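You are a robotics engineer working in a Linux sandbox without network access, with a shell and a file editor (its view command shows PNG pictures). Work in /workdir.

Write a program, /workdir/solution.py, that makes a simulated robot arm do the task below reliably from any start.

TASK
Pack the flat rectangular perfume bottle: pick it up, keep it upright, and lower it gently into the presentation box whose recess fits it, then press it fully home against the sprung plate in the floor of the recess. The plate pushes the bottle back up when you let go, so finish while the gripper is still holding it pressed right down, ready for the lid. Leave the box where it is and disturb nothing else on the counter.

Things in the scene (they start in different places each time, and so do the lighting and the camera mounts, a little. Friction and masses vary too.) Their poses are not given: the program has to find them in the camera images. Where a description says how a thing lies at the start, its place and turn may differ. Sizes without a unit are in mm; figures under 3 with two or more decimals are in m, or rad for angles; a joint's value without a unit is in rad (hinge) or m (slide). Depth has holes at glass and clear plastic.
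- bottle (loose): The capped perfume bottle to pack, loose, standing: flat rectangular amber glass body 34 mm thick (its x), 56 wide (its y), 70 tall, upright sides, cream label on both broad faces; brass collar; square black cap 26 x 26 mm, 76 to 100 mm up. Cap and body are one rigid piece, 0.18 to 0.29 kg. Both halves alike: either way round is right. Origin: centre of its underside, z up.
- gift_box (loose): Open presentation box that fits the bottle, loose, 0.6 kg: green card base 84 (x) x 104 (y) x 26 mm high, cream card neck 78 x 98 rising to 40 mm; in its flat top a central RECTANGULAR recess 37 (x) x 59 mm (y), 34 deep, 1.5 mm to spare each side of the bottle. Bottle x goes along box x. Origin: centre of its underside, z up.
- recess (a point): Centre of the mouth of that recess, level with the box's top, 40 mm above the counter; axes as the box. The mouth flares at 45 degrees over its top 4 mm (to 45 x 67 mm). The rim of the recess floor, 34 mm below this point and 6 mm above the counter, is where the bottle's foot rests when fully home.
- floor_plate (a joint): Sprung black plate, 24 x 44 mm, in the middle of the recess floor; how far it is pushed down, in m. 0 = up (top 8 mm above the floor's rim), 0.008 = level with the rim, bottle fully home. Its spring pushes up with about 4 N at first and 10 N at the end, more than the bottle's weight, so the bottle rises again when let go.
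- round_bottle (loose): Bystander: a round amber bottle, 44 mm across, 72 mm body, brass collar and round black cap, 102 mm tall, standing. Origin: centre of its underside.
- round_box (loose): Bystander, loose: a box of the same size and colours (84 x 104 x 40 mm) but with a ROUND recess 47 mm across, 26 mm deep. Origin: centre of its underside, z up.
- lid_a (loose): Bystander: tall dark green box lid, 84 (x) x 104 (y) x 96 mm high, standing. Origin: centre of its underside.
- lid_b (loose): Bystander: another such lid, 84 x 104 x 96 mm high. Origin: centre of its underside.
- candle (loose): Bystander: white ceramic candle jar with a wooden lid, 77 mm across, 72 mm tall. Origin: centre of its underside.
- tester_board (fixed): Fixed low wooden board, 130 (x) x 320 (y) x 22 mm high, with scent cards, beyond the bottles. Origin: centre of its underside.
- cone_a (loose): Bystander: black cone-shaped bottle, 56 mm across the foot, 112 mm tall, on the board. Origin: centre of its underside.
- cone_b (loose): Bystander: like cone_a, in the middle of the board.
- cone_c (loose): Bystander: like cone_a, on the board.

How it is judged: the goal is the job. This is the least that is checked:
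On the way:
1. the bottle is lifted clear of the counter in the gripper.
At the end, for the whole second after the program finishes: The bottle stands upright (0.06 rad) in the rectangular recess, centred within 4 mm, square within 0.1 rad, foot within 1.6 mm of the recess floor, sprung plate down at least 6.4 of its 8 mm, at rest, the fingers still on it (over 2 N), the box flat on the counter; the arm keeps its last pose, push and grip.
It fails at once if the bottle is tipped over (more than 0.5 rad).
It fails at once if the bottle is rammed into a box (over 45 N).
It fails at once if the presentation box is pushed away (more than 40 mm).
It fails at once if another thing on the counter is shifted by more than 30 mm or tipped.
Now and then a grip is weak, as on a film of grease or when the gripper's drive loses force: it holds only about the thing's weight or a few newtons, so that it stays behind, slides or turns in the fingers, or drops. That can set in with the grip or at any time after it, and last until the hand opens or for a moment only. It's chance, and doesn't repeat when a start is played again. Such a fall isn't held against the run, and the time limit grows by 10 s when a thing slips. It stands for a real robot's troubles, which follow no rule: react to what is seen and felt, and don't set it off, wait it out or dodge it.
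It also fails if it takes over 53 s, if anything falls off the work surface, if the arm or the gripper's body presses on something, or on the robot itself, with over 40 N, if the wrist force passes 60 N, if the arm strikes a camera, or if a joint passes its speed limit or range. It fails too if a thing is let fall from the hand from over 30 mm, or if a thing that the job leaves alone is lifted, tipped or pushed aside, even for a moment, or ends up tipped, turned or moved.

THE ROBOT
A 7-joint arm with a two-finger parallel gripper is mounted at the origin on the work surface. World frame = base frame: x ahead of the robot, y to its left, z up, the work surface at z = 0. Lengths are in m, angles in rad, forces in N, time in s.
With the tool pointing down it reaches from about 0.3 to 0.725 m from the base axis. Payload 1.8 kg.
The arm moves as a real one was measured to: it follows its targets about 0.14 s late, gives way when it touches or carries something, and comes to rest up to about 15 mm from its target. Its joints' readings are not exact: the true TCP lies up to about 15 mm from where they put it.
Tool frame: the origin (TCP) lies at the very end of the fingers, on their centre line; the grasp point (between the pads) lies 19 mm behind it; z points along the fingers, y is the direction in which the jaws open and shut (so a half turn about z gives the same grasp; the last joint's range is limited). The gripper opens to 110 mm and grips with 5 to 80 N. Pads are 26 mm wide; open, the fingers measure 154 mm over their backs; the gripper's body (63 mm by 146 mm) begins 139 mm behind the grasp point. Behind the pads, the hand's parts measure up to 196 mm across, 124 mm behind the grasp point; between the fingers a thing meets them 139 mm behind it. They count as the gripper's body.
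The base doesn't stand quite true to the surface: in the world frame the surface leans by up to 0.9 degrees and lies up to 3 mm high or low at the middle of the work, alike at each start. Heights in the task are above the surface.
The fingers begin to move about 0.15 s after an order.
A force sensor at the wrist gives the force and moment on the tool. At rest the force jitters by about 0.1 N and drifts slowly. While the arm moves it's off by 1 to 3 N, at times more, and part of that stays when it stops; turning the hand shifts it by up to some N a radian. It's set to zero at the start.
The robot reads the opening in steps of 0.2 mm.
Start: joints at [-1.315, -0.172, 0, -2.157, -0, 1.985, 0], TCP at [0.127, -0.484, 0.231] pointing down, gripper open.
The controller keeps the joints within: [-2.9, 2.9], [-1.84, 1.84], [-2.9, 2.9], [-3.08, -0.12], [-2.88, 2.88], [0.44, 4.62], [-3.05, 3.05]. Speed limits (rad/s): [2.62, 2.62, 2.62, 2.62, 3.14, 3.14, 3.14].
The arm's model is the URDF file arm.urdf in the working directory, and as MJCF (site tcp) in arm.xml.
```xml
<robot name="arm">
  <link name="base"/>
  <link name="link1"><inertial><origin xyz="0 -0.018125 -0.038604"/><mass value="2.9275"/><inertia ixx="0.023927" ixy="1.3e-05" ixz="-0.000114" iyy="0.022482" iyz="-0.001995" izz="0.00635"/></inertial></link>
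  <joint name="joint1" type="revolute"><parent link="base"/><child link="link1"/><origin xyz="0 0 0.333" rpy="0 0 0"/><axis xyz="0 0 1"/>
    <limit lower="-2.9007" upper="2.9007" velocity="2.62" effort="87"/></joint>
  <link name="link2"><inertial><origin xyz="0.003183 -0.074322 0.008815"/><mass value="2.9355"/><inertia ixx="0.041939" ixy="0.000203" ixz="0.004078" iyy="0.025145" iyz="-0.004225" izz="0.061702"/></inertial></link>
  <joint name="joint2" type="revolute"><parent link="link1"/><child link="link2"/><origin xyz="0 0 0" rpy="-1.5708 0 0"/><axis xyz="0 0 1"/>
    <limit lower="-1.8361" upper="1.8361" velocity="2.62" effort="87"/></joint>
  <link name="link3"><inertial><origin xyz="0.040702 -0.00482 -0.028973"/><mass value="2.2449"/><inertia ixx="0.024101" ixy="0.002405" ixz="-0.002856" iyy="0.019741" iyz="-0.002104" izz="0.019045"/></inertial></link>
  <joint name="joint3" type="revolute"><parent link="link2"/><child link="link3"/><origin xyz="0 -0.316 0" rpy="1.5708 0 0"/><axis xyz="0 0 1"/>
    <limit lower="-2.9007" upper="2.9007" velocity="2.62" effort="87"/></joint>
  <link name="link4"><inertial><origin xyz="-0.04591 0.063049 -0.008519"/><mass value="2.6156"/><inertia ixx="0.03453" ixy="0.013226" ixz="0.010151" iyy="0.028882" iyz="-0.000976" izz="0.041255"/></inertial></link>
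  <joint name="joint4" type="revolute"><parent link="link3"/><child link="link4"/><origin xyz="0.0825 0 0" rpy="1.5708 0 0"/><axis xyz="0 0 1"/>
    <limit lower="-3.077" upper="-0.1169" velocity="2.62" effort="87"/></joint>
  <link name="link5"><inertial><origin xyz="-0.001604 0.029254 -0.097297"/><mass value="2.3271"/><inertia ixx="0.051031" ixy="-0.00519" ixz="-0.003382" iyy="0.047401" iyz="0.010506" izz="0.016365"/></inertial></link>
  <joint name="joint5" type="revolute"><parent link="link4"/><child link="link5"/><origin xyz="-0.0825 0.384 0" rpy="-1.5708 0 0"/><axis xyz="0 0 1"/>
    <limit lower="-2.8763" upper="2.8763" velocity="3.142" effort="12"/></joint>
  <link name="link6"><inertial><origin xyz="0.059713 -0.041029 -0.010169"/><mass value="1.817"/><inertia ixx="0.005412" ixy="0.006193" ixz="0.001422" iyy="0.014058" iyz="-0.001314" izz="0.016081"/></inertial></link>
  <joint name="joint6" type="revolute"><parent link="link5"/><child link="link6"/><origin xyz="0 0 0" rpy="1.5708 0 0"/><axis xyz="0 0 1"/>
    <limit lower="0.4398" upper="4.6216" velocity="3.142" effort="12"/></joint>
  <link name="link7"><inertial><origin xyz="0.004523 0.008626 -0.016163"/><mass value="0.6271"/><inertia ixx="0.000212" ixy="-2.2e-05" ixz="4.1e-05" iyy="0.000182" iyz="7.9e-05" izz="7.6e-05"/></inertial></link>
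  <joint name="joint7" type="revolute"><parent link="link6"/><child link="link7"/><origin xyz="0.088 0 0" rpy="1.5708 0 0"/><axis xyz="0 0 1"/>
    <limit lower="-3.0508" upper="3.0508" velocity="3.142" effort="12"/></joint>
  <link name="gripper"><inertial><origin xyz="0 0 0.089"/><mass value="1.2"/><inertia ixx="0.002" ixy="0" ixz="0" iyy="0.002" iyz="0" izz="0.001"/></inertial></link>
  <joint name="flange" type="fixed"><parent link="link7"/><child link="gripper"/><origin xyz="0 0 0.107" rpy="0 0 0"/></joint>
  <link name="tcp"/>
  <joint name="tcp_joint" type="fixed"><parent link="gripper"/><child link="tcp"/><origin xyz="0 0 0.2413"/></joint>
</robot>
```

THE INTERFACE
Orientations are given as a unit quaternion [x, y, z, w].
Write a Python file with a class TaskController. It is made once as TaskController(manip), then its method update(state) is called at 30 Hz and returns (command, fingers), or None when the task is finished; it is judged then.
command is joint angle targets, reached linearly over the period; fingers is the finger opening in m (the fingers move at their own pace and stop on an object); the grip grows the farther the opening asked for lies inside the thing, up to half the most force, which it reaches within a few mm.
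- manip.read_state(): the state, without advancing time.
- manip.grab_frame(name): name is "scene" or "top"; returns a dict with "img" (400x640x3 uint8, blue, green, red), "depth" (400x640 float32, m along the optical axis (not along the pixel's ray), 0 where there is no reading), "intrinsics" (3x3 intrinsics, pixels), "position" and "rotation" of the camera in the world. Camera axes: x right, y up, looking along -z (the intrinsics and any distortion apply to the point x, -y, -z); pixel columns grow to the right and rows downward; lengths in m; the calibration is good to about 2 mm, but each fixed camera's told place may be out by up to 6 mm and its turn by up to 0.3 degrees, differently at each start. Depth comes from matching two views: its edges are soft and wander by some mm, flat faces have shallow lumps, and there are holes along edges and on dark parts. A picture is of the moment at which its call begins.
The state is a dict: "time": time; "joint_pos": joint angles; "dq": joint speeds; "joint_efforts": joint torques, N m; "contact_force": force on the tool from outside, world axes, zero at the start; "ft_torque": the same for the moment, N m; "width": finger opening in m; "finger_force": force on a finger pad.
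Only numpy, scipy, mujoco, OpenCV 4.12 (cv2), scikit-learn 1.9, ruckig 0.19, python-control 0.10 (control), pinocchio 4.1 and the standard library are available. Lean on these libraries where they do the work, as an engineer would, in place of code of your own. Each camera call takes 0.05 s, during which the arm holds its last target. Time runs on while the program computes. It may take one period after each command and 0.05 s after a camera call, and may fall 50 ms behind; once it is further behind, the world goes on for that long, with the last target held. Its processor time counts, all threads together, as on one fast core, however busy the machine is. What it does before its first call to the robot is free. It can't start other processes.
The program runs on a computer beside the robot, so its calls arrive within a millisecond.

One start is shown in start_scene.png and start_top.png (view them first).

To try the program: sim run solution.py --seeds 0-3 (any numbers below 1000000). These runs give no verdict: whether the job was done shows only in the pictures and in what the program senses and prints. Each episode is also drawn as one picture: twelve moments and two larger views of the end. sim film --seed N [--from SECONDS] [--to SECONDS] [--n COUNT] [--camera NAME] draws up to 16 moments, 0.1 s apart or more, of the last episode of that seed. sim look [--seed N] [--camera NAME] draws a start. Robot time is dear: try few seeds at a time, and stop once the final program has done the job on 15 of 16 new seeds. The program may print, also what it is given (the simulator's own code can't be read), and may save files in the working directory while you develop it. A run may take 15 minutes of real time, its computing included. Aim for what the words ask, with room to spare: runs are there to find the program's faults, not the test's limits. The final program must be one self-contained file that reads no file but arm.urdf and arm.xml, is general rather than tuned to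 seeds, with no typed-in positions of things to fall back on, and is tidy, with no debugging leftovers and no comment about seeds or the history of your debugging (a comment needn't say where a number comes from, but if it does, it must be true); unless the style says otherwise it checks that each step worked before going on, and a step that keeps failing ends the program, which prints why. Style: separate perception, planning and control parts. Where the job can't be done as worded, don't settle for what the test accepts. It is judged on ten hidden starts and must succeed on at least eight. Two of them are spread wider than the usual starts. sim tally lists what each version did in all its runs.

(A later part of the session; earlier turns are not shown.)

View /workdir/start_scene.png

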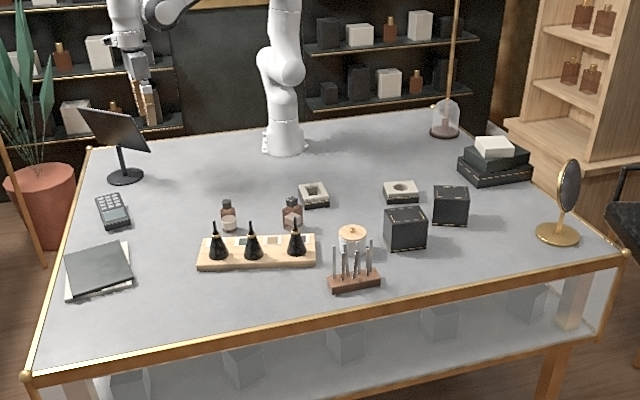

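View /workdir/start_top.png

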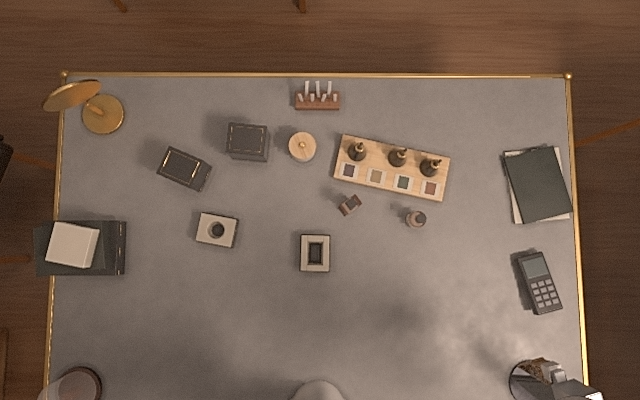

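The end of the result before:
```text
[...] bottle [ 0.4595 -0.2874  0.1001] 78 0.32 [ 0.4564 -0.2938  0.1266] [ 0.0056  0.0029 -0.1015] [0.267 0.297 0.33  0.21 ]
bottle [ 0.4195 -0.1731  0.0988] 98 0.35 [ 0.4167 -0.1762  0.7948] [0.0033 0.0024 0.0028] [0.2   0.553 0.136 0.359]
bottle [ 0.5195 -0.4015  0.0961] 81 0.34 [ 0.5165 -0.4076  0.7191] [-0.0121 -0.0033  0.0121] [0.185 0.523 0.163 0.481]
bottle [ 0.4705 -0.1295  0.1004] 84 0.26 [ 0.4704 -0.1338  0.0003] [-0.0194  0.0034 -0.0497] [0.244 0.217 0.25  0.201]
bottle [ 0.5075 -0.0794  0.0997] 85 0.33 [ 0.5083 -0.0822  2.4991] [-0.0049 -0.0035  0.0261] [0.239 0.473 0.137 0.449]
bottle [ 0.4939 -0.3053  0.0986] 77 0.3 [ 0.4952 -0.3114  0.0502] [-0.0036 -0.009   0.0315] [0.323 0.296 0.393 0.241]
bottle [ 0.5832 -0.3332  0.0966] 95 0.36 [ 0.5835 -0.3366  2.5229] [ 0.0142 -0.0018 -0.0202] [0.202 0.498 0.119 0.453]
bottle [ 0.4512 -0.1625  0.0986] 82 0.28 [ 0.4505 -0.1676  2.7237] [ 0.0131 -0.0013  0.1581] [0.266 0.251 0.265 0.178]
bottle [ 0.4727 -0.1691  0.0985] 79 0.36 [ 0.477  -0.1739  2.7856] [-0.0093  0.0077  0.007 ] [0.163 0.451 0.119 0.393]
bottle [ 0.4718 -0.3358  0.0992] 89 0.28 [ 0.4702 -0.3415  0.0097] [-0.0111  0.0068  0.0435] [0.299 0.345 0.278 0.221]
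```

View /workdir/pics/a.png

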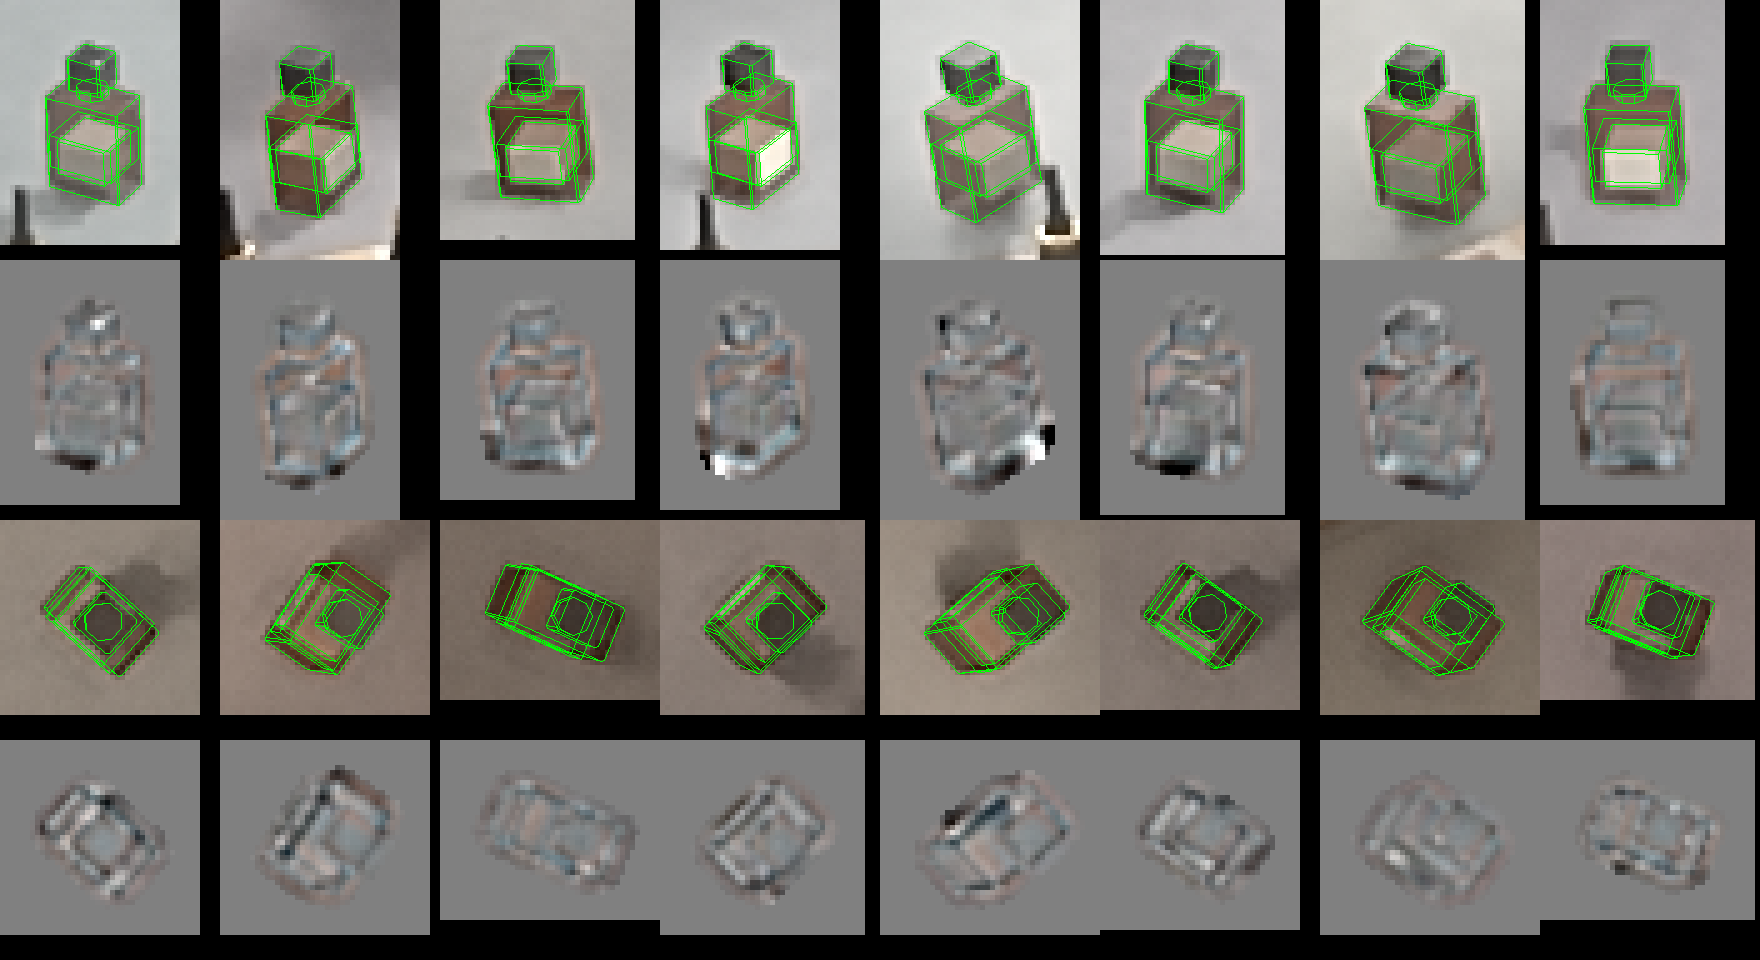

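```bash
cd /workdir; python3 - <<'E'
s=open('dev/part1.py').read()
a=s.index('def bevelled');b=s.index('def hand_shape')
s=s[:a]+'''def flat_bottle_shape():
    label = prism(rectangle(0.035, 0.035, 0.0145), 0.039, GREY)
    body = prism(rectangle(BOTTLE_THICKNESS - 2 * GLARE, BOTTLE_WIDTH - 2 * GLARE, GLARE),
                 SHOULDER_HEIGHT - GLARE, GLASS)
    collar = prism(rectangle(0.017, 0.017, SHOULDER_HEIGHT), 0.076, BROWN)
    cap = prism(rectangle(0.026 - 2 * GLARE, 0.026 - 2 * GLARE, 0.076), BOTTLE_HEIGHT - GLARE, DARK)
    return label[0::2] + body + label[1::2] + collar + cap


def round_bottle_shape():
    label = prism(circle(0.046, 0.014), 0.041, GREY)
    body = prism(circle(0.045 - 2 * GLARE, GLARE), 0.072 - GLARE, GLASS)
    cap = prism(circle(0.027 - 2 * GLARE, 0.078), 0.102 - GLARE, DARK)
    return label[-1:] + body + label[:-1] + cap


def box_shape(rectangular):
    foot, stripe_low, stripe_high, ledge = (rectangle(0.084, 0.104, z) for z in (0, 0.0227, 0.0255, 0.026))
    neck, rim = rectangle(0.078, 0.098, 0.026), rectangle(0.078, 0.098, BOX_HEIGHT)
    outside = (band(foot, ledge, DARK) + band(stripe_low, stripe_high, SHADE)
               + band(ledge, neck, DARK) + band(neck, rim, GREY))
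    if not rectangular:
        return outside + [Face(rim, CREAM), Face(circle(0.053, BOX_HEIGHT), GREY),
                          Face(circle(0.047, 0.036), SHADE), Face(circle(0.036, 0.020), DARK)]
    floor, throat = rectangle(0.037, 0.059, FLOOR_HEIGHT), rectangle(0.037, 0.059, 0.036)
    plate, mouth = rectangle(0.024, 0.044, PLATE_HEIGHT), rectangle(0.045, 0.067, BOX_HEIGHT)
    return ([Face(floor, DARK)] + band(throat, floor, SHADE) + [Face(plate, DARK)] + outside
            + band(mouth, throat, GREY) + band(rim, mouth, CREAM))


def finger_shape():
    """The finger on the +y side: pad on y = 0, tip at z = 0."""
    tip, knee, root = (rectangle(width, thickness, z, thickness / 2) for width, thickness, z in
                       ((0.024, 0.0015, 0), (0.022, 0.032, 0.065), (0.022, 0.041, 0.120)))
    return band(tip, knee, BROWN) + band(knee, root, BROWN) + prism(root, 0.134, GREY)


FLAT_BOTTLE, ROUND_BOTTLE = flat_bottle_shape(), round_bottle_shape()
GIFT_BOX, ROUND_BOX = box_shape(rectangular=True), box_shape(rectangular=False)
FINGER = finger_shape()


'''+s[b:]
s=s.replace("BOX_TOP = (216, 226, 229)","GLARE = 0.001                 # dark parts look this much smaller all round against the counter")
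s=s.replace("BOX_HEIGHT, FLOOR_HEIGHT, PLATE_TRAVEL = 0.040, 0.006, 0.008","BOX_HEIGHT, PLATE_HEIGHT, FLOOR_HEIGHT = 0.040, 0.014, 0.006")
s=s.replace("    PSF = (0.8, 0.5, 1.6)\n","").replace('''        a, k, b = self.PSF
        cover = (1 + k) * cv2.GaussianBlur(cover, (5, 5), a)[self.used] - k * cv2.GaussianBlur(cover, (7, 7), b)[self.used]
''','''        cover = (1.5 * cv2.GaussianBlur(cover, (5, 5), 0.8)[self.used]      # the camera's blur
                 - 0.5 * cv2.GaussianBlur(cover, (7, 7), 1.6)[self.used])   # and its sharpening
''')
s=s.replace('''        self.used = distance <= 3
''','''        nearest = ((corners - view.position) @ view.rotation[:, 2]).min()
        hidden = self.crop((view.depth < nearest - 0.04).astype(np.float32)) > 0.5
        self.used = (distance <= 3) & ~ndimage.binary_dilation(hidden, iterations=3)
        if self.used.sum() < 0.2 * (distance <= 3).sum():
            raise StepFailed("something hides the work from the camera")
''').replace('''        pixels = view.project(np.vstack([f.corners for f in shape]))
''','''        corners = np.vstack([f.corners for f in shape])
        pixels = view.project(corners)
''')
s=s.replace('''def turn(yaw''','''class GripLost(Exception):
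    """The bottle is not, or no longer, held properly."""


def turn(yaw''')
s=s[:s.index('def find_box')]+'''Landmark = namedtuple("Landmark", "position yaw scene_shift")


def landmark(from_top, from_scene, height=0.0):
    """A thing's pose by the top camera, with the shift of the scene camera that agrees with it."""
    return Landmark(np.append(from_top.values[:2], height), from_top.values[2],
                    (from_top.values - from_scene.values) * [1, 1, 0])


def find_box(top, scene):
    """Of the things of the box's size, the one whose recess looks rectangular rather than round."""
    points = top.points()
    level = within_reach(points) & (np.abs(points[..., 2] - BOX_HEIGHT) < 0.009)
    found = []
    for index in blobs(ndimage.binary_erosion(ndimage.binary_closing(level)), 120):
        centre, sides, angle = cv2.minAreaRect(points[index][np.isfinite(top.depth[index]), :2].astype(np.float32))
        if np.abs(np.sort(sides) - [0.073, 0.093]).max() > 0.02:
            continue
        guesses = [[*centre, np.radians(angle + quarter)] for quarter in (0, 90)]
        oblong, circular = (min((fit_shape(top, standing(shape), guess, [0.001, 0.001, 0.025]) for guess in guesses),
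                                key=lambda fit: fit.misfit) for shape in (GIFT_BOX, ROUND_BOX))
        if oblong.misfit < circular.misfit:
            found.append(oblong)
        print('box', oblong, circular.misfit)  # DEV
    if not found:
        raise StepFailed("the box with the rectangular recess is not in sight")
    best = min(found, key=lambda fit: fit.misfit)
    return landmark(best, fit_shape(scene, standing(GIFT_BOX), best.values, [0.002, 0.001, 0.025], reach=9))


def find_bottle(top, scene):
    """Of the caps that stand on glass, the one whose bottle looks flat rather than round."""
    points = top.points()
    raised = within_reach(points) & (points[..., 2] > BOTTLE_HEIGHT - 0.012)
    glass = ndimage.uniform_filter(np.isnan(top.depth).astype(np.float32), 21)
    found = []
    for index in blobs(raised, 35):
        cap = np.median(points[index], axis=0)
        foot = cap[2] - BOTTLE_HEIGHT
        if len(index[0]) > 260 or glass[index].mean() < 0.15 or foot > BOX_HEIGHT + 0.01:
            continue
        foot = foot if foot > 0.007 else 0.0
        as_flat, as_round = standing(FLAT_BOTTLE, foot), standing(ROUND_BOTTLE, foot)
        patch = Patch(top, standing(prism(circle(0.066, 0), BOTTLE_HEIGHT, DARK), foot)(cap[:2]))
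        guess = min(([*cap[:2], yaw] for yaw in np.arange(12) * np.pi / 12),
                    key=lambda v: np.linalg.norm(patch.residuals(as_flat(v))))
        flat_top = fit_shape(top, as_flat, guess, [0.001, 0.001, 0.05], reach=2)
        flat_scene = fit_shape(scene, as_flat, flat_top.values, [0.002, 0.001, 0.05], reach=9)
        round_top = fit_shape(top, as_round, flat_top.values[:2], [0.001, 0.001], rounds=4)
        round_scene = fit_shape(scene, as_round, flat_scene.values[:2], [0.002, 0.001], rounds=4)
        ratio = flat_top.misfit * flat_scene.misfit / (round_top.misfit * round_scene.misfit)
        print('bottle', flat_top, flat_scene.values - flat_top.values, ratio)  # DEV
        if ratio < 0.7:
            found.append((ratio, landmark(flat_top, flat_scene, foot)))
    if not found:
        raise StepFailed("the flat bottle is not standing anywhere in sight")
    return min(found, key=lambda entry: entry[0])[1]


def find_obstacles(top, bottle, box):
    """Points on everything that stands on the counter, other than the bottle and its box."""
    points = top.points()
    points = points[ndimage.binary_opening(within_reach(points) & (points[..., 2] > 0.014))]
    in_box = (np.abs((points - box.position) @ turn(box.yaw))[:, :2] < [0.050, 0.060]).all(1)
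    in_bottle = np.linalg.norm((points - bottle.position)[:, :2], axis=1) < 0.042
    return points[~in_box & ~in_bottle & (points[:, 2] < 0.2)]


def hand_height(top, hand):
    """The TCP's height, from the top camera's depth on the wrist cap; None if that is out of view."""
    expected = hand.position + WRIST_CAP_HEIGHT * hand.rotation[:, 2]
    points = top.points() - expected
    points = points[(np.hypot(points[..., 0], points[..., 1]) < 0.06) & (np.abs(points[..., 2]) < 0.04)]
    if len(points) < 800:
        return None
    points = points @ hand.rotation
    cap = points[points[:, 2] > np.percentile(points[:, 2], 97) - 0.010]
    centre = (np.percentile(cap[:, :2], 3, axis=0) + np.percentile(cap[:, :2], 97, axis=0)) / 2
    return hand.position[2] + cap[np.linalg.norm(cap[:, :2] - centre, axis=1) < 0.02, 2].mean()


class Perception:
    """Everything that is learnt from the two cameras."""

    def __init__(self, manip):
        self.manip = manip
        top, scene = View.grab(manip, "top", 4), View.grab(manip, "scene", 3)
        self.counter = find_counter(top)
        self.interpret(top.in_frame(self.counter), scene.in_frame(self.counter))

    def view(self, name, count=2):
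        return View.grab(self.manip, name, count).in_frame(self.counter)

    def survey(self):
        """Find everything afresh; the arm must be out of the way."""
        self.interpret(self.view("top", 4), self.view("scene", 3))

    def interpret(self, top, scene):
        self.backdrop = scene.image
        self.box, self.bottle = find_box(top, scene), find_bottle(top, scene)
        self.obstacles = find_obstacles(top, self.bottle, self.box)

    def with_true_height(self, hand):
        height = hand_height(self.view("top"), hand)
        return hand if height is None else Pose(np.append(hand.position[:2], height), hand.rotation)

    def locate_hand(self, hand, opening):
        """The true position of the empty hand above the bottle."""
        hand = self.with_true_height(hand)
        scene = self.view("scene").shifted(self.bottle.scene_shift)

        def build(v):
            return hand_shape(scene, Pose(np.append(v, hand.position[2]), hand.rotation), opening)

        fit = fit_shape(scene, build, hand.position[:2], [0.002, 0.001], self.backdrop, reach=10)
        print('hand', fit)  # DEV
        if fit.misfit > MAX_MISFIT:
            raise StepFailed("the fingers can't be made out in the scene camera")
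        return np.append(fit.values, hand.position[2])

    def locate_load(self, hand, opening, bottle, near, backdrop=None, reach=0, visible_above=0.0):
        """Sight the hand and the held bottle near a landmark, each at the height of its given pose."""
        scene = self.view("scene").shifted(near.scene_shift)

        def build(v):
            pose = Pose(bottle.position + [v[0] + v[2], v[1] + v[3], 0], bottle.rotation @ lean(v[4]))
            held = [Face(np.maximum(f.corners, [-np.inf, -np.inf, visible_above]), f.colour)
                    for f in placed(FLAT_BOTTLE, pose)]
            return hand_shape(scene, Pose(hand.position + [v[0], v[1], 0], hand.rotation), opening, held)

        ray = bottle.position + 0.04 * UP - scene.position
        ray /= -ray[2]
        steps = [0.002, 0.001, 0.002, 0.001, 0.03]
        fit = fit_shape(scene, build, np.zeros(5), steps, backdrop, reach)
        if reach and (fit.misfit > GOOD_MISFIT or np.linalg.norm(fit.values[2:4]) > 0.004):
            slid = [fit_shape(scene, build, [0, 0, *(-sag * ray[:2]), 0], steps, backdrop, reach)
                    for sag in (0.008, 0.016)]
            fit = min([fit] + slid, key=lambda f: f.misfit)
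        v = fit.values
        print('load', fit, 'sag', -v[2:4] @ ray[:2] / (ray[:2] @ ray[:2]))  # DEV
        if fit.misfit > MAX_MISFIT:
            raise GripLost("the bottle is not seen between the fingers")
        return Sighting(hand.position + [v[0], v[1], 0], bottle.position + [v[0] + v[2], v[1] + v[3], 0], v[4], ray)


@dataclass
class Sighting:
    """The hand and its bottle as the scene camera sees them."""
    hand: np.ndarray
    foot: np.ndarray
    lean: float               # how far the bottle has turned about the jaws' axis
    ray: np.ndarray           # the line of sight, per unit of descent

    def sag(self, position):
        """How much lower the foot is than supposed, if it is really above the given position."""
        return (position - self.foot)[:2] @ self.ray[:2] / (self.ray[:2] @ self.ray[:2])


# ======================================================================================
# Planning
# ======================================================================================

TRAVEL_HEIGHT = 0.19          # empty fingertips, clear of everything on the counter
LOOK_HEIGHT = 0.135           # fingertips above the bottle's foot while the hand is measured
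CARRY_HEIGHT = BOX_HEIGHT + 0.016     # the bottle's foot


def bearing(position):
    return np.arctan2(position[1], position[0])


def plan_yaws(start_yaw, bottle, box):
    """The hand's yaw at the bottle and at the box: least turning, last joint well within range."""
    def choices(thing):
        yaws = thing.yaw + np.pi / 2 + np.pi * np.arange(-3, 3)
        return yaws[np.abs(bearing(thing.position) - yaws) < 2.5]

    return min(itertools.product(choices(bottle), choices(box)),
               key=lambda yaws: abs(yaws[0] - start_yaw) + 3 * abs(yaws[1] - yaws[0]))


def plan_opening(bottle, obstacles):
    """The widest useful opening at which the backs of the fingers clear the bottle's neighbours."""
    local = (obstacles - bottle.position) @ turn(bottle.yaw)
    local = local[(np.abs(local[:, 1]) < 0.025) & (local[:, 2] > GRIP_HEIGHT - 0.01)]
    thickness = np.clip(0.5 * (local[:, 2] - GRIP_HEIGHT), 0, 0.041)
    room = np.min(np.abs(local[:, 0]) - thickness - 0.012, initial=1)
    return float(np.clip(2 * room, BOTTLE_THICKNESS + 0.012, BOTTLE_THICKNESS + 0.036))


def plan_carry(start, goal, obstacles):
    """Waypoints for the bottle's foot: low, and round the other things rather than over them."""
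    share = np.linspace(0, 1, 25)[:, None]
    line = (goal - start)[:2]
    side = np.array([-line[1], line[0]]) / max(np.linalg.norm(line), 1e-6)
    tree = cKDTree(obstacles[:, :2])
    options = []
    for early, late in itertools.product(np.linspace(-0.24, 0.24, 9), repeat=2):
        path = start[:2] + share * line + 3 * share * (1 - share) * (early * (1 - share) + late * share) * side
        radius = np.linalg.norm(path, axis=1)
        if radius.min() < min(0.31, *radius[[0, -1]]) or radius.max() > max(0.70, *radius[[0, -1]]):
            continue
        below = np.array([obstacles[near, 2].max(initial=0) for near in tree.query_ball_point(path, 0.062)])
        height = CARRY_HEIGHT if below.max() < BOX_HEIGHT + 0.008 else below.max() + 0.025
        length = np.linalg.norm(np.diff(path, axis=0), axis=1).sum()
        options.append((length * (1 + 2 * np.mean(below > 0)) + 8 * height, np.c_[path, np.full(len(path), height)]))
    return min(options, key=lambda option: option[0])[1]


def timed(waypoints, speed):
    """One (x, y, z, yaw, pitch) per period along a smooth curve, from rest to rest."""
    lengths = np.linalg.norm(np.diff(waypoints, axis=0) * [1, 1, 1, speed / 1.6, speed / 0.6], axis=1)
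    along = np.append(0, np.cumsum(lengths + 1e-9))
    duration = max(np.pi / 2 * along[-1] / speed, np.sqrt(5 * along[-1] / (2.5 * speed)), 0.3)
    phase = np.linspace(0, np.pi, int(np.ceil(duration / DT)) + 1)[1:]
    return CubicSpline(along, waypoints)(along[-1] * (1 - np.cos(phase)) / 2)


# ======================================================================================
# Control
# ======================================================================================

class Arm:
    """Servos the hand to a target. The hand's frame is the tool's, turned over so that z is up.

    The arm's own controller acts as a soft spring, in joint and in tool space, against sticky
    joints, so its damping and friction are fed forward and the remaining error is fed back.
    """
    JOINT_STIFFNESS, TOOL_STIFFNESS = np.diag([40, 30, 50, 25, 35, 25, 10]), np.diag([400] * 3 + [15] * 3)
    JOINT_DAMPING, TOOL_DAMPING = np.diag([4, 6, 5, 5, 3, 2, 1]), np.diag([37] * 3 + [2] * 3)
    FRICTION = 0.7 * np.array([1.1, 1.4, 0.6, 0.9, 0.4, 0.35, 0.38])
    PROPORTIONAL_GAIN, INTEGRAL_GAIN = 1.0, 5.0
    MAX_JOINT_SPEED = 2.0

    def __init__(self):
        self.model = mujoco.MjModel.from_xml_path("arm.xml")
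        self.data = mujoco.MjData(self.model)
        self.offset = np.zeros(3)         # the hand's true position less the one by the joints
        self.integral, self.joint_speed, self.zero = np.zeros(7), np.zeros(7), np.zeros(6)
        self.wrenches = deque(maxlen=6)

    def start(self, counter):
        self.counter = counter
        self.joints = self.command = np.array(self.state["joint_pos"])
        self.opening = self.state["width"]
        hand = self.hand()
        self.target = np.array([*hand.position, yaw_of(hand), 0.0])

    def sense(self, state):
        self.state = state
        self.wrenches.append(np.r_[state["contact_force"], state["ft_torque"]])

    def tare(self):
        self.zero = np.mean(self.wrenches, axis=0)

    def wrench(self, samples=2):
        return np.mean(list(self.wrenches)[-samples:], axis=0) - self.zero

    def kinematics(self, joints):
        self.data.qpos[:] = joints
        mujoco.mj_fwdPosition(self.model, self.data)
        site, jacobian = self.data.site("tcp"), np.zeros((6, 7))
        mujoco.mj_jacSite(self.model, self.data, jacobian[:3], jacobian[3:], site.id)
        return site.xpos.copy(), site.xmat.reshape(3, 3) * [1, -1, -1], jacobian

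    def hand(self):
        position, rotation, _ = self.kinematics(self.state["joint_pos"])
        origin, axes = self.counter
        return Pose((position - origin) @ axes + self.offset, axes.T @ rotation)

    def correct(self, true_position):
        """Take note of where the hand really is, without moving it."""
        error = true_position - self.hand().position
        self.offset += error
        self.target[:3] += error

    def solve(self):
        """The joint angles for the target, with the elbow kept upright."""
        origin, axes = self.counter
        goal = Pose(origin + axes @ (self.target[:3] - self.offset), axes @ turn(*self.target[3:]))
        joints, free = self.joints.copy(), [0, 1, 3, 4, 5, 6]
        for _ in range(3):
            position, rotation, jacobian = self.kinematics(joints)
            error = np.r_[goal.position - position, Rotation.from_matrix(goal.rotation @ rotation.T).as_rotvec()]
            jacobian = jacobian[:, free]
            joints[free] += np.linalg.solve(jacobian.T @ jacobian + 1e-4 * np.eye(6), jacobian.T @ error)
        if np.linalg.norm(error[:3]) > 0.005 or np.any(joints != self.within_range(joints)):
            raise StepFailed("the next pose is out of the arm's reach")
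        return joints

    def within_range(self, joints):
        return np.clip(joints, self.model.jnt_range[:, 0] + 0.03, self.model.jnt_range[:, 1] - 0.03)

    def step(self):
        """The joint and finger command for the next period."""
        joints = self.solve()
        speed = (joints - self.joints) / DT
        error = self.joints - self.state["joint_pos"]
        _, _, jacobian = self.kinematics(self.state["joint_pos"])
        torque = np.zeros(7)
        mujoco.mj_mulM(self.model, self.data, torque, np.clip((speed - self.joint_speed) / DT, -4, 4))
        torque += (self.JOINT_DAMPING + jacobian.T @ self.TOOL_DAMPING @ jacobian) @ speed
        torque += self.FRICTION * np.tanh((speed + 6 * error) / 0.01)
        self.integral += self.INTEGRAL_GAIN * np.clip(error, -0.01, 0.01) * DT
        wanted = (joints + self.PROPORTIONAL_GAIN * error + self.integral
                  + np.linalg.solve(self.JOINT_STIFFNESS + jacobian.T @ self.TOOL_STIFFNESS @ jacobian, torque))
        most = self.MAX_JOINT_SPEED * DT
        self.command = self.within_range(self.command + np.clip(wanted - self.command, -most, most))
        self.joints, self.joint_speed = joints, speed
        return self.command, self.opening


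class TaskController:
    """Runs the job. Each step is a generator that yields once per control period."""
    ATTEMPTS = 3
    TOUCH_FORCE, PRESS_FORCE = 5.0, 19.0      # the plate's spring takes about 10 N at the end
    YIELD_RATE = 0.004                        # m/s of give per newton
    SLIP = 0.003                              # the least slide in the fingers that counts as one

    def __init__(self, manip):
        self.manip = manip
        self.arm = Arm()
        self.grasp = None                     # the bottle's pose in the hand's frame
        self.job = self.run()

    def update(self, state):
        self.arm.sense(state)
        try:
            next(self.job)
            return self.arm.step()
        except StopIteration:
            print("Done: the bottle is held pressed home.")
        except StepFailed as failure:
            print(f"Stopped: {failure}.")
        return None

    def run(self):
        self.eyes = Perception(self.manip)
        self.arm.start(self.eyes.counter)
        parked = self.arm.target.copy()
        for attempt in range(self.ATTEMPTS):
            if attempt:
                yield from self.move(parked[:3], 0.6, yaw=parked[3], pitch=0.0)
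                yield from self.settle(0.005)
                self.eyes.survey()
            pick_yaw, place_yaw = plan_yaws(self.arm.target[3], self.eyes.bottle, self.eyes.box)
            try:
                yield from self.reach(pick_yaw)
                yield from self.pick_up()
                yield from self.carry(place_yaw)
                yield from self.insert()
                yield from self.press_home()
                return
            except GripLost as trouble:
                print(f"Letting go: {trouble}.")
                yield from self.let_go()
        raise StepFailed("the bottle could not be held")

    # ---- Steps

    def reach(self, yaw):
        """Bring the open fingers down on either side of the bottle's broad faces."""
        bottle = self.eyes.bottle
        self.arm.opening = plan_opening(bottle, self.eyes.obstacles)
        above = np.array([*(bottle.position + LOOK_HEIGHT * UP), yaw, 0])
        via = 0.2 * self.arm.target + 0.8 * above
        via[2] = TRAVEL_HEIGHT
        yield from self.follow([via, above], 0.45)
        yield from self.settle(0.002)
        self.arm.correct(self.eyes.locate_hand(self.arm.hand(), self.arm.state["width"]))
        yield from self.move(bottle.position + (BOTTLE_HEIGHT + 0.012) * UP, 0.1)
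        self.arm.tare()
        for _ in self.move(bottle.position + GRIP_HEIGHT * UP, 0.09):
            if self.arm.wrench()[2] > self.TOUCH_FORCE:
                raise GripLost("a finger met something on the way down")
            yield
        yield from self.settle()

    def pick_up(self):
        """Grip the bottle and lift it a little; grip again if it doesn't come along."""
        bottle = self.eyes.bottle
        opening = self.arm.opening
        for _ in range(self.ATTEMPTS):
            yield from self.close(bottle.position[2])
            seen = self.look(bottle)
            sideways = (seen.foot - seen.hand) @ self.arm.hand().rotation[:, 0]
            self.grasp = self.grasp._replace(position=np.array([sideways, 0, bottle.position[2] - seen.hand[2]]))
            print('grasp', self.grasp.position)  # DEV
            gripped_at = self.arm.target[:3].copy()
            yield from self.move(gripped_at + 0.012 * UP, 0.06)
            yield from self.settle(0.002)
            seen = self.look(bottle, reach=2)
            if seen.sag(self.held().position) < self.SLIP:
                return
            print("The bottle slides in the fingers: gripping it again.")
            yield from self.set_down(opening)
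            yield from self.move(gripped_at, 0.06)
            yield from self.settle()
        raise StepFailed("the bottle keeps sliding out of the fingers")

    def carry(self, yaw):
        """Take the bottle to just above the recess."""
        path = plan_carry(self.held().position, self.eyes.box.position, self.eyes.obstacles)
        yaws = np.linspace(self.arm.target[3], yaw, len(path))
        waypoints = [[*(foot - turn(a) @ self.grasp.position), a, 0] for foot, a in zip(path, yaws)]
        yield from self.follow(waypoints[:1], 0.12)
        yield from self.follow(waypoints[1:], 0.2)
        if path[-1, 2] > CARRY_HEIGHT:
            yield from self.move(self.arm.target[:3] - (path[-1, 2] - CARRY_HEIGHT) * UP, 0.1)
        yield from self.settle()

    def align(self, aim):
        """Bring the bottle's foot over the aim by sight, allowing for any slip in the fingers."""
        for _ in range(4):
            seen = self.look(self.eyes.box, self.eyes.backdrop, reach=6)
            sag = seen.sag(self.held().position)
            sag = sag if abs(sag) > self.SLIP else 0.0
            turned = seen.lean if abs(seen.lean) > 0.06 else 0.0
            foot, hand = seen.foot + sag * seen.ray, self.arm.hand()
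            self.grasp = Pose((foot - hand.position) @ hand.rotation, self.grasp.rotation @ lean(turned))
            print('align', foot - aim, self.grasp.position, self.arm.offset)  # DEV
            if sag or turned:
                print(f"The bottle has slid {1000 * sag:.0f} mm and turned {turned:.2f} rad in the fingers.")
            if np.linalg.norm((foot - aim)[:2]) < 0.0015 and not turned:
                return
            yaw, pitch = self.arm.target[3:] - [0, turned]
            goal = np.append(aim[:2], BOX_HEIGHT + 0.007)
            yield from self.move(goal - turn(yaw, pitch) @ self.grasp.position, 0.04, pitch=pitch)
            yield from self.settle()
        raise GripLost("the bottle won't stay put above the recess")

    def insert(self):
        """Lower the bottle into the recess; if it lands on the rim, lift it and aim again."""
        aim = self.eyes.box.position.copy()
        for _ in range(self.ATTEMPTS + 1):
            yield from self.align(aim)
            self.arm.tare()
            self.arm.target[:2] = (self.arm.hand().position + aim - self.held().position)[:2]
            if not (yield from self.push_down(self.TOUCH_FORCE, PLATE_HEIGHT + 0.008)):
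                return
            print("The bottle met the rim: aiming again.")
            aim -= 0.003 * self.contact_side()
            yield from self.move(self.arm.hand().position + 0.009 * UP, 0.04)
            yield from self.settle()
        raise StepFailed("the bottle won't enter the recess")

    def press_home(self):
        """Press until the bottle stops on the floor; grip again if the fingers slide down it."""
        box = self.eyes.box
        for _ in range(self.ATTEMPTS):
            if (yield from self.push_down(self.PRESS_FORCE, FLOOR_HEIGHT - 0.004)):
                seen = self.look(box, self.eyes.backdrop, visible_above=BOX_HEIGHT)
                gap = seen.foot[2] - seen.sag(box.position) - FLOOR_HEIGHT
                print('home', gap, seen.foot - box.position, self.arm.wrench(6))  # DEV
                pressing = yield from self.push_down(self.PRESS_FORCE, FLOOR_HEIGHT - 0.004)
                if pressing and gap < 0.004:
                    return
            print("The bottle is not home: gripping it again.")
            yield from self.move(self.arm.hand().position + (PLATE_HEIGHT - FLOOR_HEIGHT) * UP, 0.03)
            yield from self.open(BOTTLE_THICKNESS + 0.016)
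            yield from self.move(np.append(self.arm.target[:2], PLATE_HEIGHT + GRIP_HEIGHT), 0.05, pitch=0.0)
            yield from self.settle()
            self.arm.tare()
            yield from self.close(PLATE_HEIGHT)
        raise StepFailed("the bottle can't be pressed home")

    def let_go(self):
        """Put down whatever is left in the fingers and rise clear of it."""
        yield from self.wait(0.3, check=False)
        if self.grasp is not None and self.arm.state["width"] > 0.022:
            yield from self.set_down(BOTTLE_THICKNESS + 0.026)
        yield from self.open(BOTTLE_THICKNESS + 0.026)
        yield from self.move(np.append(self.arm.target[:2], TRAVEL_HEIGHT), 0.2)

    # ---- Skills

    def held(self):
        """The pose of the held bottle."""
        hand = self.arm.hand()
        return Pose(hand.position + hand.rotation @ self.grasp.position, hand.rotation @ self.grasp.rotation)

    def look(self, near, backdrop=None, **options):
        """Sight the hand and its bottle, and correct the arm's idea of where it is."""
        self.arm.correct(self.eyes.with_true_height(self.arm.hand()).position)
        seen = self.eyes.locate_load(self.arm.hand(), self.arm.state["width"], self.held(), near, backdrop, **options)
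        self.arm.correct(seen.hand)
        return seen

    def contact_side(self):
        """The level direction from the middle of the bottle's foot to where it is being borne."""
        force, moment = np.split(self.arm.wrench(6), 2)
        hand = self.arm.hand()
        moment = moment - np.cross(self.held().position - hand.position - SENSOR_HEIGHT * hand.rotation[:, 2], force)
        side = np.cross(UP, moment) / force[2]
        print('side', side)  # DEV
        return side / max(np.linalg.norm(side), 0.01)

    def check_grip(self):
        if self.grasp is not None and abs(self.arm.state["width"] - BOTTLE_THICKNESS) > 0.004:
            raise GripLost("the fingers are not on the bottle's body")

    def wait(self, duration, check=True):
        for _ in range(round(duration / DT)):
            if check:
                self.check_grip()
            yield

    def settle(self, tolerance=0.0008):
        """Wait, for a second at most, until the hand rests at its target."""
        trail = deque(maxlen=5)
        for _ in self.wait(1.0):
            trail.append(self.arm.hand().position)
            error = np.linalg.norm(trail[-1] - self.arm.target[:3])
            if len(trail) == trail.maxlen and error < tolerance and np.ptp(trail, axis=0).max() < 0.0004:
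                return
            yield
        if error > 0.008:
            raise StepFailed("the arm can't get to its target")

    def follow(self, waypoints, speed):
        for target in timed(np.vstack([self.arm.target, waypoints]), speed):
            self.check_grip()
            self.arm.target = target
            yield

    def move(self, position, speed, yaw=None, pitch=None):
        angles = [old if new is None else new for old, new in zip(self.arm.target[3:], (yaw, pitch))]
        yield from self.follow([[*position, *angles]], speed)

    def open(self, opening):
        self.grasp = None
        self.arm.opening = opening
        for _ in self.wait(1.5):
            if self.arm.state["width"] > opening - 0.003:
                return
            yield
        raise StepFailed("the fingers won't open")

    def close(self, foot_height):
        """Close softly on the standing bottle, then grip it hard."""
        for opening in np.linspace(BOTTLE_THICKNESS + 0.012, BOTTLE_THICKNESS - 0.002, 12):
            self.arm.opening = opening
            yield
        self.arm.opening = 0.018
        yield from self.wait(0.4)
        self.grasp = Pose((foot_height - self.arm.hand().position[2]) * UP, turn(np.pi / 2))
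        self.check_grip()

    def push_down(self, force, lowest, check=True):
        """Lower the bottle, giving way sideways, until it rests with about this force (True) or
        its foot gets down to the lowest height (False)."""
        recent = deque(maxlen=12)
        for _ in self.wait(8.0, check):
            felt, height = self.arm.wrench()[:3], self.held().position[2]
            if height < lowest:
                return False
            recent.append((height, felt[2]))
            heights, forces = np.transpose(recent)
            if len(recent) == recent.maxlen and np.ptp(heights) < 0.0003 and forces.min() > 0.8 * force - 0.5:
                return True
            sideways = felt[:2] * max(0.0, 1 - 0.8 / (np.linalg.norm(felt[:2]) + 1e-9))
            self.arm.target[:2] += np.clip(self.YIELD_RATE * sideways, -0.01, 0.01) * DT
            self.arm.target[2] += np.clip(self.YIELD_RATE * (felt[2] - force), -0.014, 0.03) * DT
            yield
        raise StepFailed("the bottle neither goes down nor comes to rest")

    def set_down(self, opening):
        """Lower the bottle until something bears it, or the fingers slide on it, and open the hand."""
        yield from self.open(opening)
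'''
s=s.replace('''def wrap_half_turn(angle):
    return (angle + np.pi / 2) % np.pi - np.pi / 2
''','''def lean(angle):
    """Rotation about x: the one way in which the bottle can turn between the pads."""
    return Rotation.from_euler("x", angle).as_matrix()
''').replace('Fit = namedtuple("Fit", "values misfit")','Fit = namedtuple("Fit", "values misfit")\nGOOD_MISFIT, MAX_MISFIT = 0.22, 0.45').replace("GRIP_HEIGHT = 0.043 ","SENSOR_HEIGHT = 0.2413        # the wrist's force sensor above the TCP\nGRIP_HEIGHT = 0.043 ")
open('solution.py','w').write(s)
E
cat > dev/tail.py <<'E'

import pickle as _pk, os as _os
np.set_printoptions(suppress=True,precision=4,linewidth=200,legacy='1.25')
_TC=TaskController;_fs=fit_shape;_fits=[];_p=print;_now=[0]
def print(*a): _p('%.1f'%_now[0],*a)
def fit_shape(view,build,guess,steps,backdrop=None,*a,**k):
    f=_fs(view,build,guess,steps,backdrop,*a,**k)
    if len(guess)==5 or backdrop is not None:_fits.append((_now[0],dict(vars(view)),[tuple(x) for x in build(f.values)],backdrop))
    return f
class _M:
    def __init__(s,m): s.m=m;s.fr=[]
    def grab_frame(s,n): f=s.m.grab_frame(n);s.fr.append((_now[0],n,f));return f
    def read_state(s): return s.m.read_state()
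class TaskController(_TC):
    def __init__(s,m): super().__init__(_M(m));s.log=[]
    def update(s,st):
        _now[0]=st['time'];r=super().update(st);a=s.arm
        if hasattr(a,'target'):
            h=a.hand();s.log.append(dict(st,p=h.position,rot=Rotation.from_matrix(h.rotation@turn(*a.target[3:]).T).as_rotvec(),tg=a.target.copy(),F=a.wrench(1),off=a.offset.copy(),cmd=a.command,foot=(s.held().position-s.eyes.box.position)@turn(s.eyes.box.yaw) if s.grasp else np.full(3,np.nan)))
        if r is None:
            k='%06d'%(abs(s.manip.fr[0][2]['position'][0])*1e9%1e6);print('log',k);_pk.dump((s.log,s.manip.fr,_fits),open(f'dev/log_{k}.pkl','wb'))
        return r
E
cat > dev/run.sh <<'E'
cd /workdir; cat solution.py dev/tail.py $2 > dev/logged.py; sim run dev/logged.py --seeds $1
E
cat > dev/lg.py <<'E'
import sys;sys.path.insert(0,'.')
import solution;sys.modules['part1']=solution
from t1 import *
import matplotlib.pyplot as plt
if __name__=='__main__':
    L,Fr,Fi=pickle.load(open(f'dev/log_{sys.argv[1]}.pkl','rb'));t0=float(sys.argv[2]) if len(sys.argv)>2 else 0;t1=float(sys.argv[3]) if len(sys.argv)>3 else 99
    L=[l for l in L if t0<=l['time']<t1];g=lambda k:np.array([l[k] for l in L]);t=g('time')
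    P=[('err',(g('p')-g('tg')[:,:3]).clip(-.006,.006)*1e3),('rot',g('rot').clip(-.03,.03)),('footxy',g('foot')[:,:2].clip(-.008,.008)*1e3),('z',np.c_[g('foot')[:,2],g('p')[:,2]].clip(-1,.11)*1e3),('F',g('F')[:,:3]),('M',g('F')[:,3:]),('w,ff',np.c_[g('width')*1e3,g('finger_force')])]
    fig,ax=plt.subplots(len(P),1,figsize=(18,13),sharex=True)
    for a,(n,y) in zip(ax,P):a.plot(t,y,'.-',ms=2,lw=.8);a.set_ylabel(n);a.grid()
    plt.tight_layout();plt.savefig('pics/a.png',dpi=90)
    cv2.imwrite('pics/b.png',np.hstack([show(View(**v),[Face(*f) for f in s],b,k=5,S=(60,80)) for _,v,s,b in Fi if t0<=_<t1][:7]))
E
cat > dev/t4.py <<'E'
from lg import *
for i in range(8):
    t=time.process_time();e=Perception(Fake(pickle.load(open(f'dev/start{i}.pkl','rb'))));t1=time.process_time();p=plan_carry(e.bottle.position,e.box.position,e.obstacles)
    print(i,t1-t,time.process_time()-t1,plan_opening(e.bottle,e.obstacles),plan_yaws(-1.3,e.bottle,e.box),p[12])
E
OMP_NUM_THREADS=1 python3 dev/t4.py
```

```text
box Fit(values=array([0.5078, 0.0872, 0.51  ]), misfit=np.float64(0.25243760938750004)) 0.15324648834224158
box Fit(values=array([0.4248, 0.204 , 2.2336]), misfit=np.float64(0.10726186388076998)) 0.30768836182137554
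bottle Fit(values=array([ 0.4283, -0.0604,  2.3986]), misfit=np.float64(0.25672297936746524)) [-0.0222  0.005   0.0417] 0.13777288067038757
bottle Fit(values=array([ 0.4302, -0.3481,  0.3847]), misfit=np.float64(0.4258163210824081)) [-0.022  -0.0024 -0.0983] 5.139154491715629
0 1.029671761 0.033447586000000085 0.07 (np.float64(0.8277676967933156), np.float64(0.6627585468543402)) [0.3816 0.0712 0.056 ]
box Fit(values=array([ 0.5544, -0.0134,  2.203 ]), misfit=np.float64(0.10541088157689545)) 0.32255326332841505
box Fit(values=array([0.4294, 0.2972, 3.1012]), misfit=np.float64(0.22836182360825308)) 0.1595088723455171
bottle Fit(values=array([ 0.4654, -0.1477,  0.9626]), misfit=np.float64(0.4190817487759496)) [-0.     -0.0023  0.3014] 1.8470964783157837
bottle Fit(values=array([ 0.4126, -0.266 ,  0.9395]), misfit=np.float64(0.21001480403194622)) [ 0.0066 -0.0083  0.0451] 0.1445826291105464
1 1.006472975 0.034598115999999735 0.07 (np.float64(-0.6313062791326249), np.float64(0.6321747909028073)) [ 0.3854 -0.0846  0.056 ]
box Fit(values=array([0.5591, 0.0466, 2.7597]), misfit=np.float64(0.2512189128609256)) 0.14169493408767214
box Fit(values=array([0.5374, 0.3675, 2.0352]), misfit=np.float64(0.11561953729453275)) 0.29868809200474766
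bottle Fit(values=array([ 0.5387, -0.1343,  0.8756]), misfit=np.float64(0.2666050773602004)) [0.0035 0.0045 0.3622] 1.8965264225553733
bottle Fit(values=array([ 0.3871, -0.2948,  2.7205]), misfit=np.float64(0.18838116212610073)) [0.0091 0.0038 0.0592] 0.17758557466582298
2 1.070536535 0.020249604999999615 0.07 (np.float64(1.14966191833836), np.float64(0.464368220455158)) [0.4403 0.0413 0.056 ]
box Fit(values=array([ 0.517 , -0.0022,  2.3087]), misfit=np.float64(0.12123599434388593)) 0.34923716370774366
box Fit(values=array([0.445 , 0.3031, 2.8483]), misfit=np.float64(0.23488000792160546)) 0.1480414168608217
bottle Fit(values=array([ 0.4569, -0.2938,  0.1721]), misfit=np.float64(0.32102028623607753)) [ 0.0052  0.0027 -0.0029] 5.259488543871862
bottle Fit(values=array([ 0.4167, -0.1763,  0.8029]), misfit=np.float64(0.21603015519963917)) [0.0039 0.0023 0.0308] 0.16226411957456352
3 1.0180925540000003 0.02845562200000007 0.07 (np.float64(-0.7678947783880385), np.float64(0.7378839356804376)) [ 0.4668 -0.0892  0.056 ]
box Fit(values=array([0.4945, 0.0499, 3.051 ]), misfit=np.float64(0.2711565477514577)) 0.20517366064255338
box Fit(values=array([0.3983, 0.2485, 1.4041]), misfit=np.float64(0.13613254810735329)) 0.34637539278228074
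bottle Fit(values=array([ 0.5167, -0.4074,  0.7194]), misfit=np.float64(0.16860749229996527)) [-0.0114 -0.0033  0.0502] 0.10145502356631288
bottle Fit(values=array([ 0.4691, -0.1336,  2.9737]), misfit=np.float64(0.28109029320816764)) [-0.0181  0.0028 -0.0023] 3.0944015210926477
4 0.9203346059999999 0.03140464299999923 0.07 (np.float64(-0.8513933715649769), np.float64(-0.1667354641441916)) [ 0.369  -0.0954  0.056 ]
box Fit(values=array([0.4801, 0.0681, 2.2963]), misfit=np.float64(0.12788087683873445)) 0.35326289695152086
box Fit(values=array([0.4654, 0.2919, 2.5144]), misfit=np.float64(0.21016363152108739)) 0.12519547396800357
bottle Fit(values=array([ 0.5081, -0.0819,  2.4957]), misfit=np.float64(0.24680254247066052)) [-0.0042 -0.0038  0.083 ] 0.1778864936769707
bottle Fit(values=array([ 0.495 , -0.3115,  0.2574]), misfit=np.float64(0.3823760455301925)) [-0.0036 -0.0068 -0.314 ] 4.945023857187875
5 1.0868699570000002 0.013072590000000162 0.07 (np.float64(0.9248749840957835), np.float64(0.7255295170963159)) [ 0.4941 -0.0069  0.056 ]
box Fit(values=array([0.5666, 0.0531, 2.7466]), misfit=np.float64(0.2480392593703097)) 0.22978639693900454
box Fit(values=array([0.4955, 0.3576, 2.9118]), misfit=np.float64(0.10516699730036358)) 0.2801672579838785
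bottle Fit(values=array([ 0.5833, -0.3364,  2.5215]), misfit=np.float64(0.18829644668873305)) [ 0.0145 -0.0017 -0.07  ] 0.11319069697086763
bottle Fit(values=array([ 0.4502, -0.1681,  0.0559]), misfit=np.float64(0.2978447150842015)) [ 0.012   0.0011 -0.1306] 2.7690611405646695
6 0.9587515780000002 0.04223207300000009 0.07 (np.float64(-2.1908504980685013), np.float64(-1.8005638123585328)) [0.4724 0.0021 0.056 ]
box Fit(values=array([0.486 , 0.072 , 2.8709]), misfit=np.float64(0.12720011565996223)) 0.34845423388980334
box Fit(values=array([0.4567, 0.3224, 0.323 ]), misfit=np.float64(0.20835956001120134)) 0.11820713928514187
bottle Fit(values=array([ 0.4766, -0.1736,  2.7967]), misfit=np.float64(0.16525748132446558)) [-0.0087  0.0071  0.0019] 0.12358130012513723
bottle Fit(values=array([ 0.4721, -0.3428,  2.704 ]), misfit=np.float64(0.2948466748512307)) [-0.0129  0.009   0.173 ] 4.100063840255952
7 0.933256879 0.015401160999999775 0.07 (np.float64(-1.915733256324434), np.float64(-1.841514900146029)) [ 0.4813 -0.0508  0.056 ]
```

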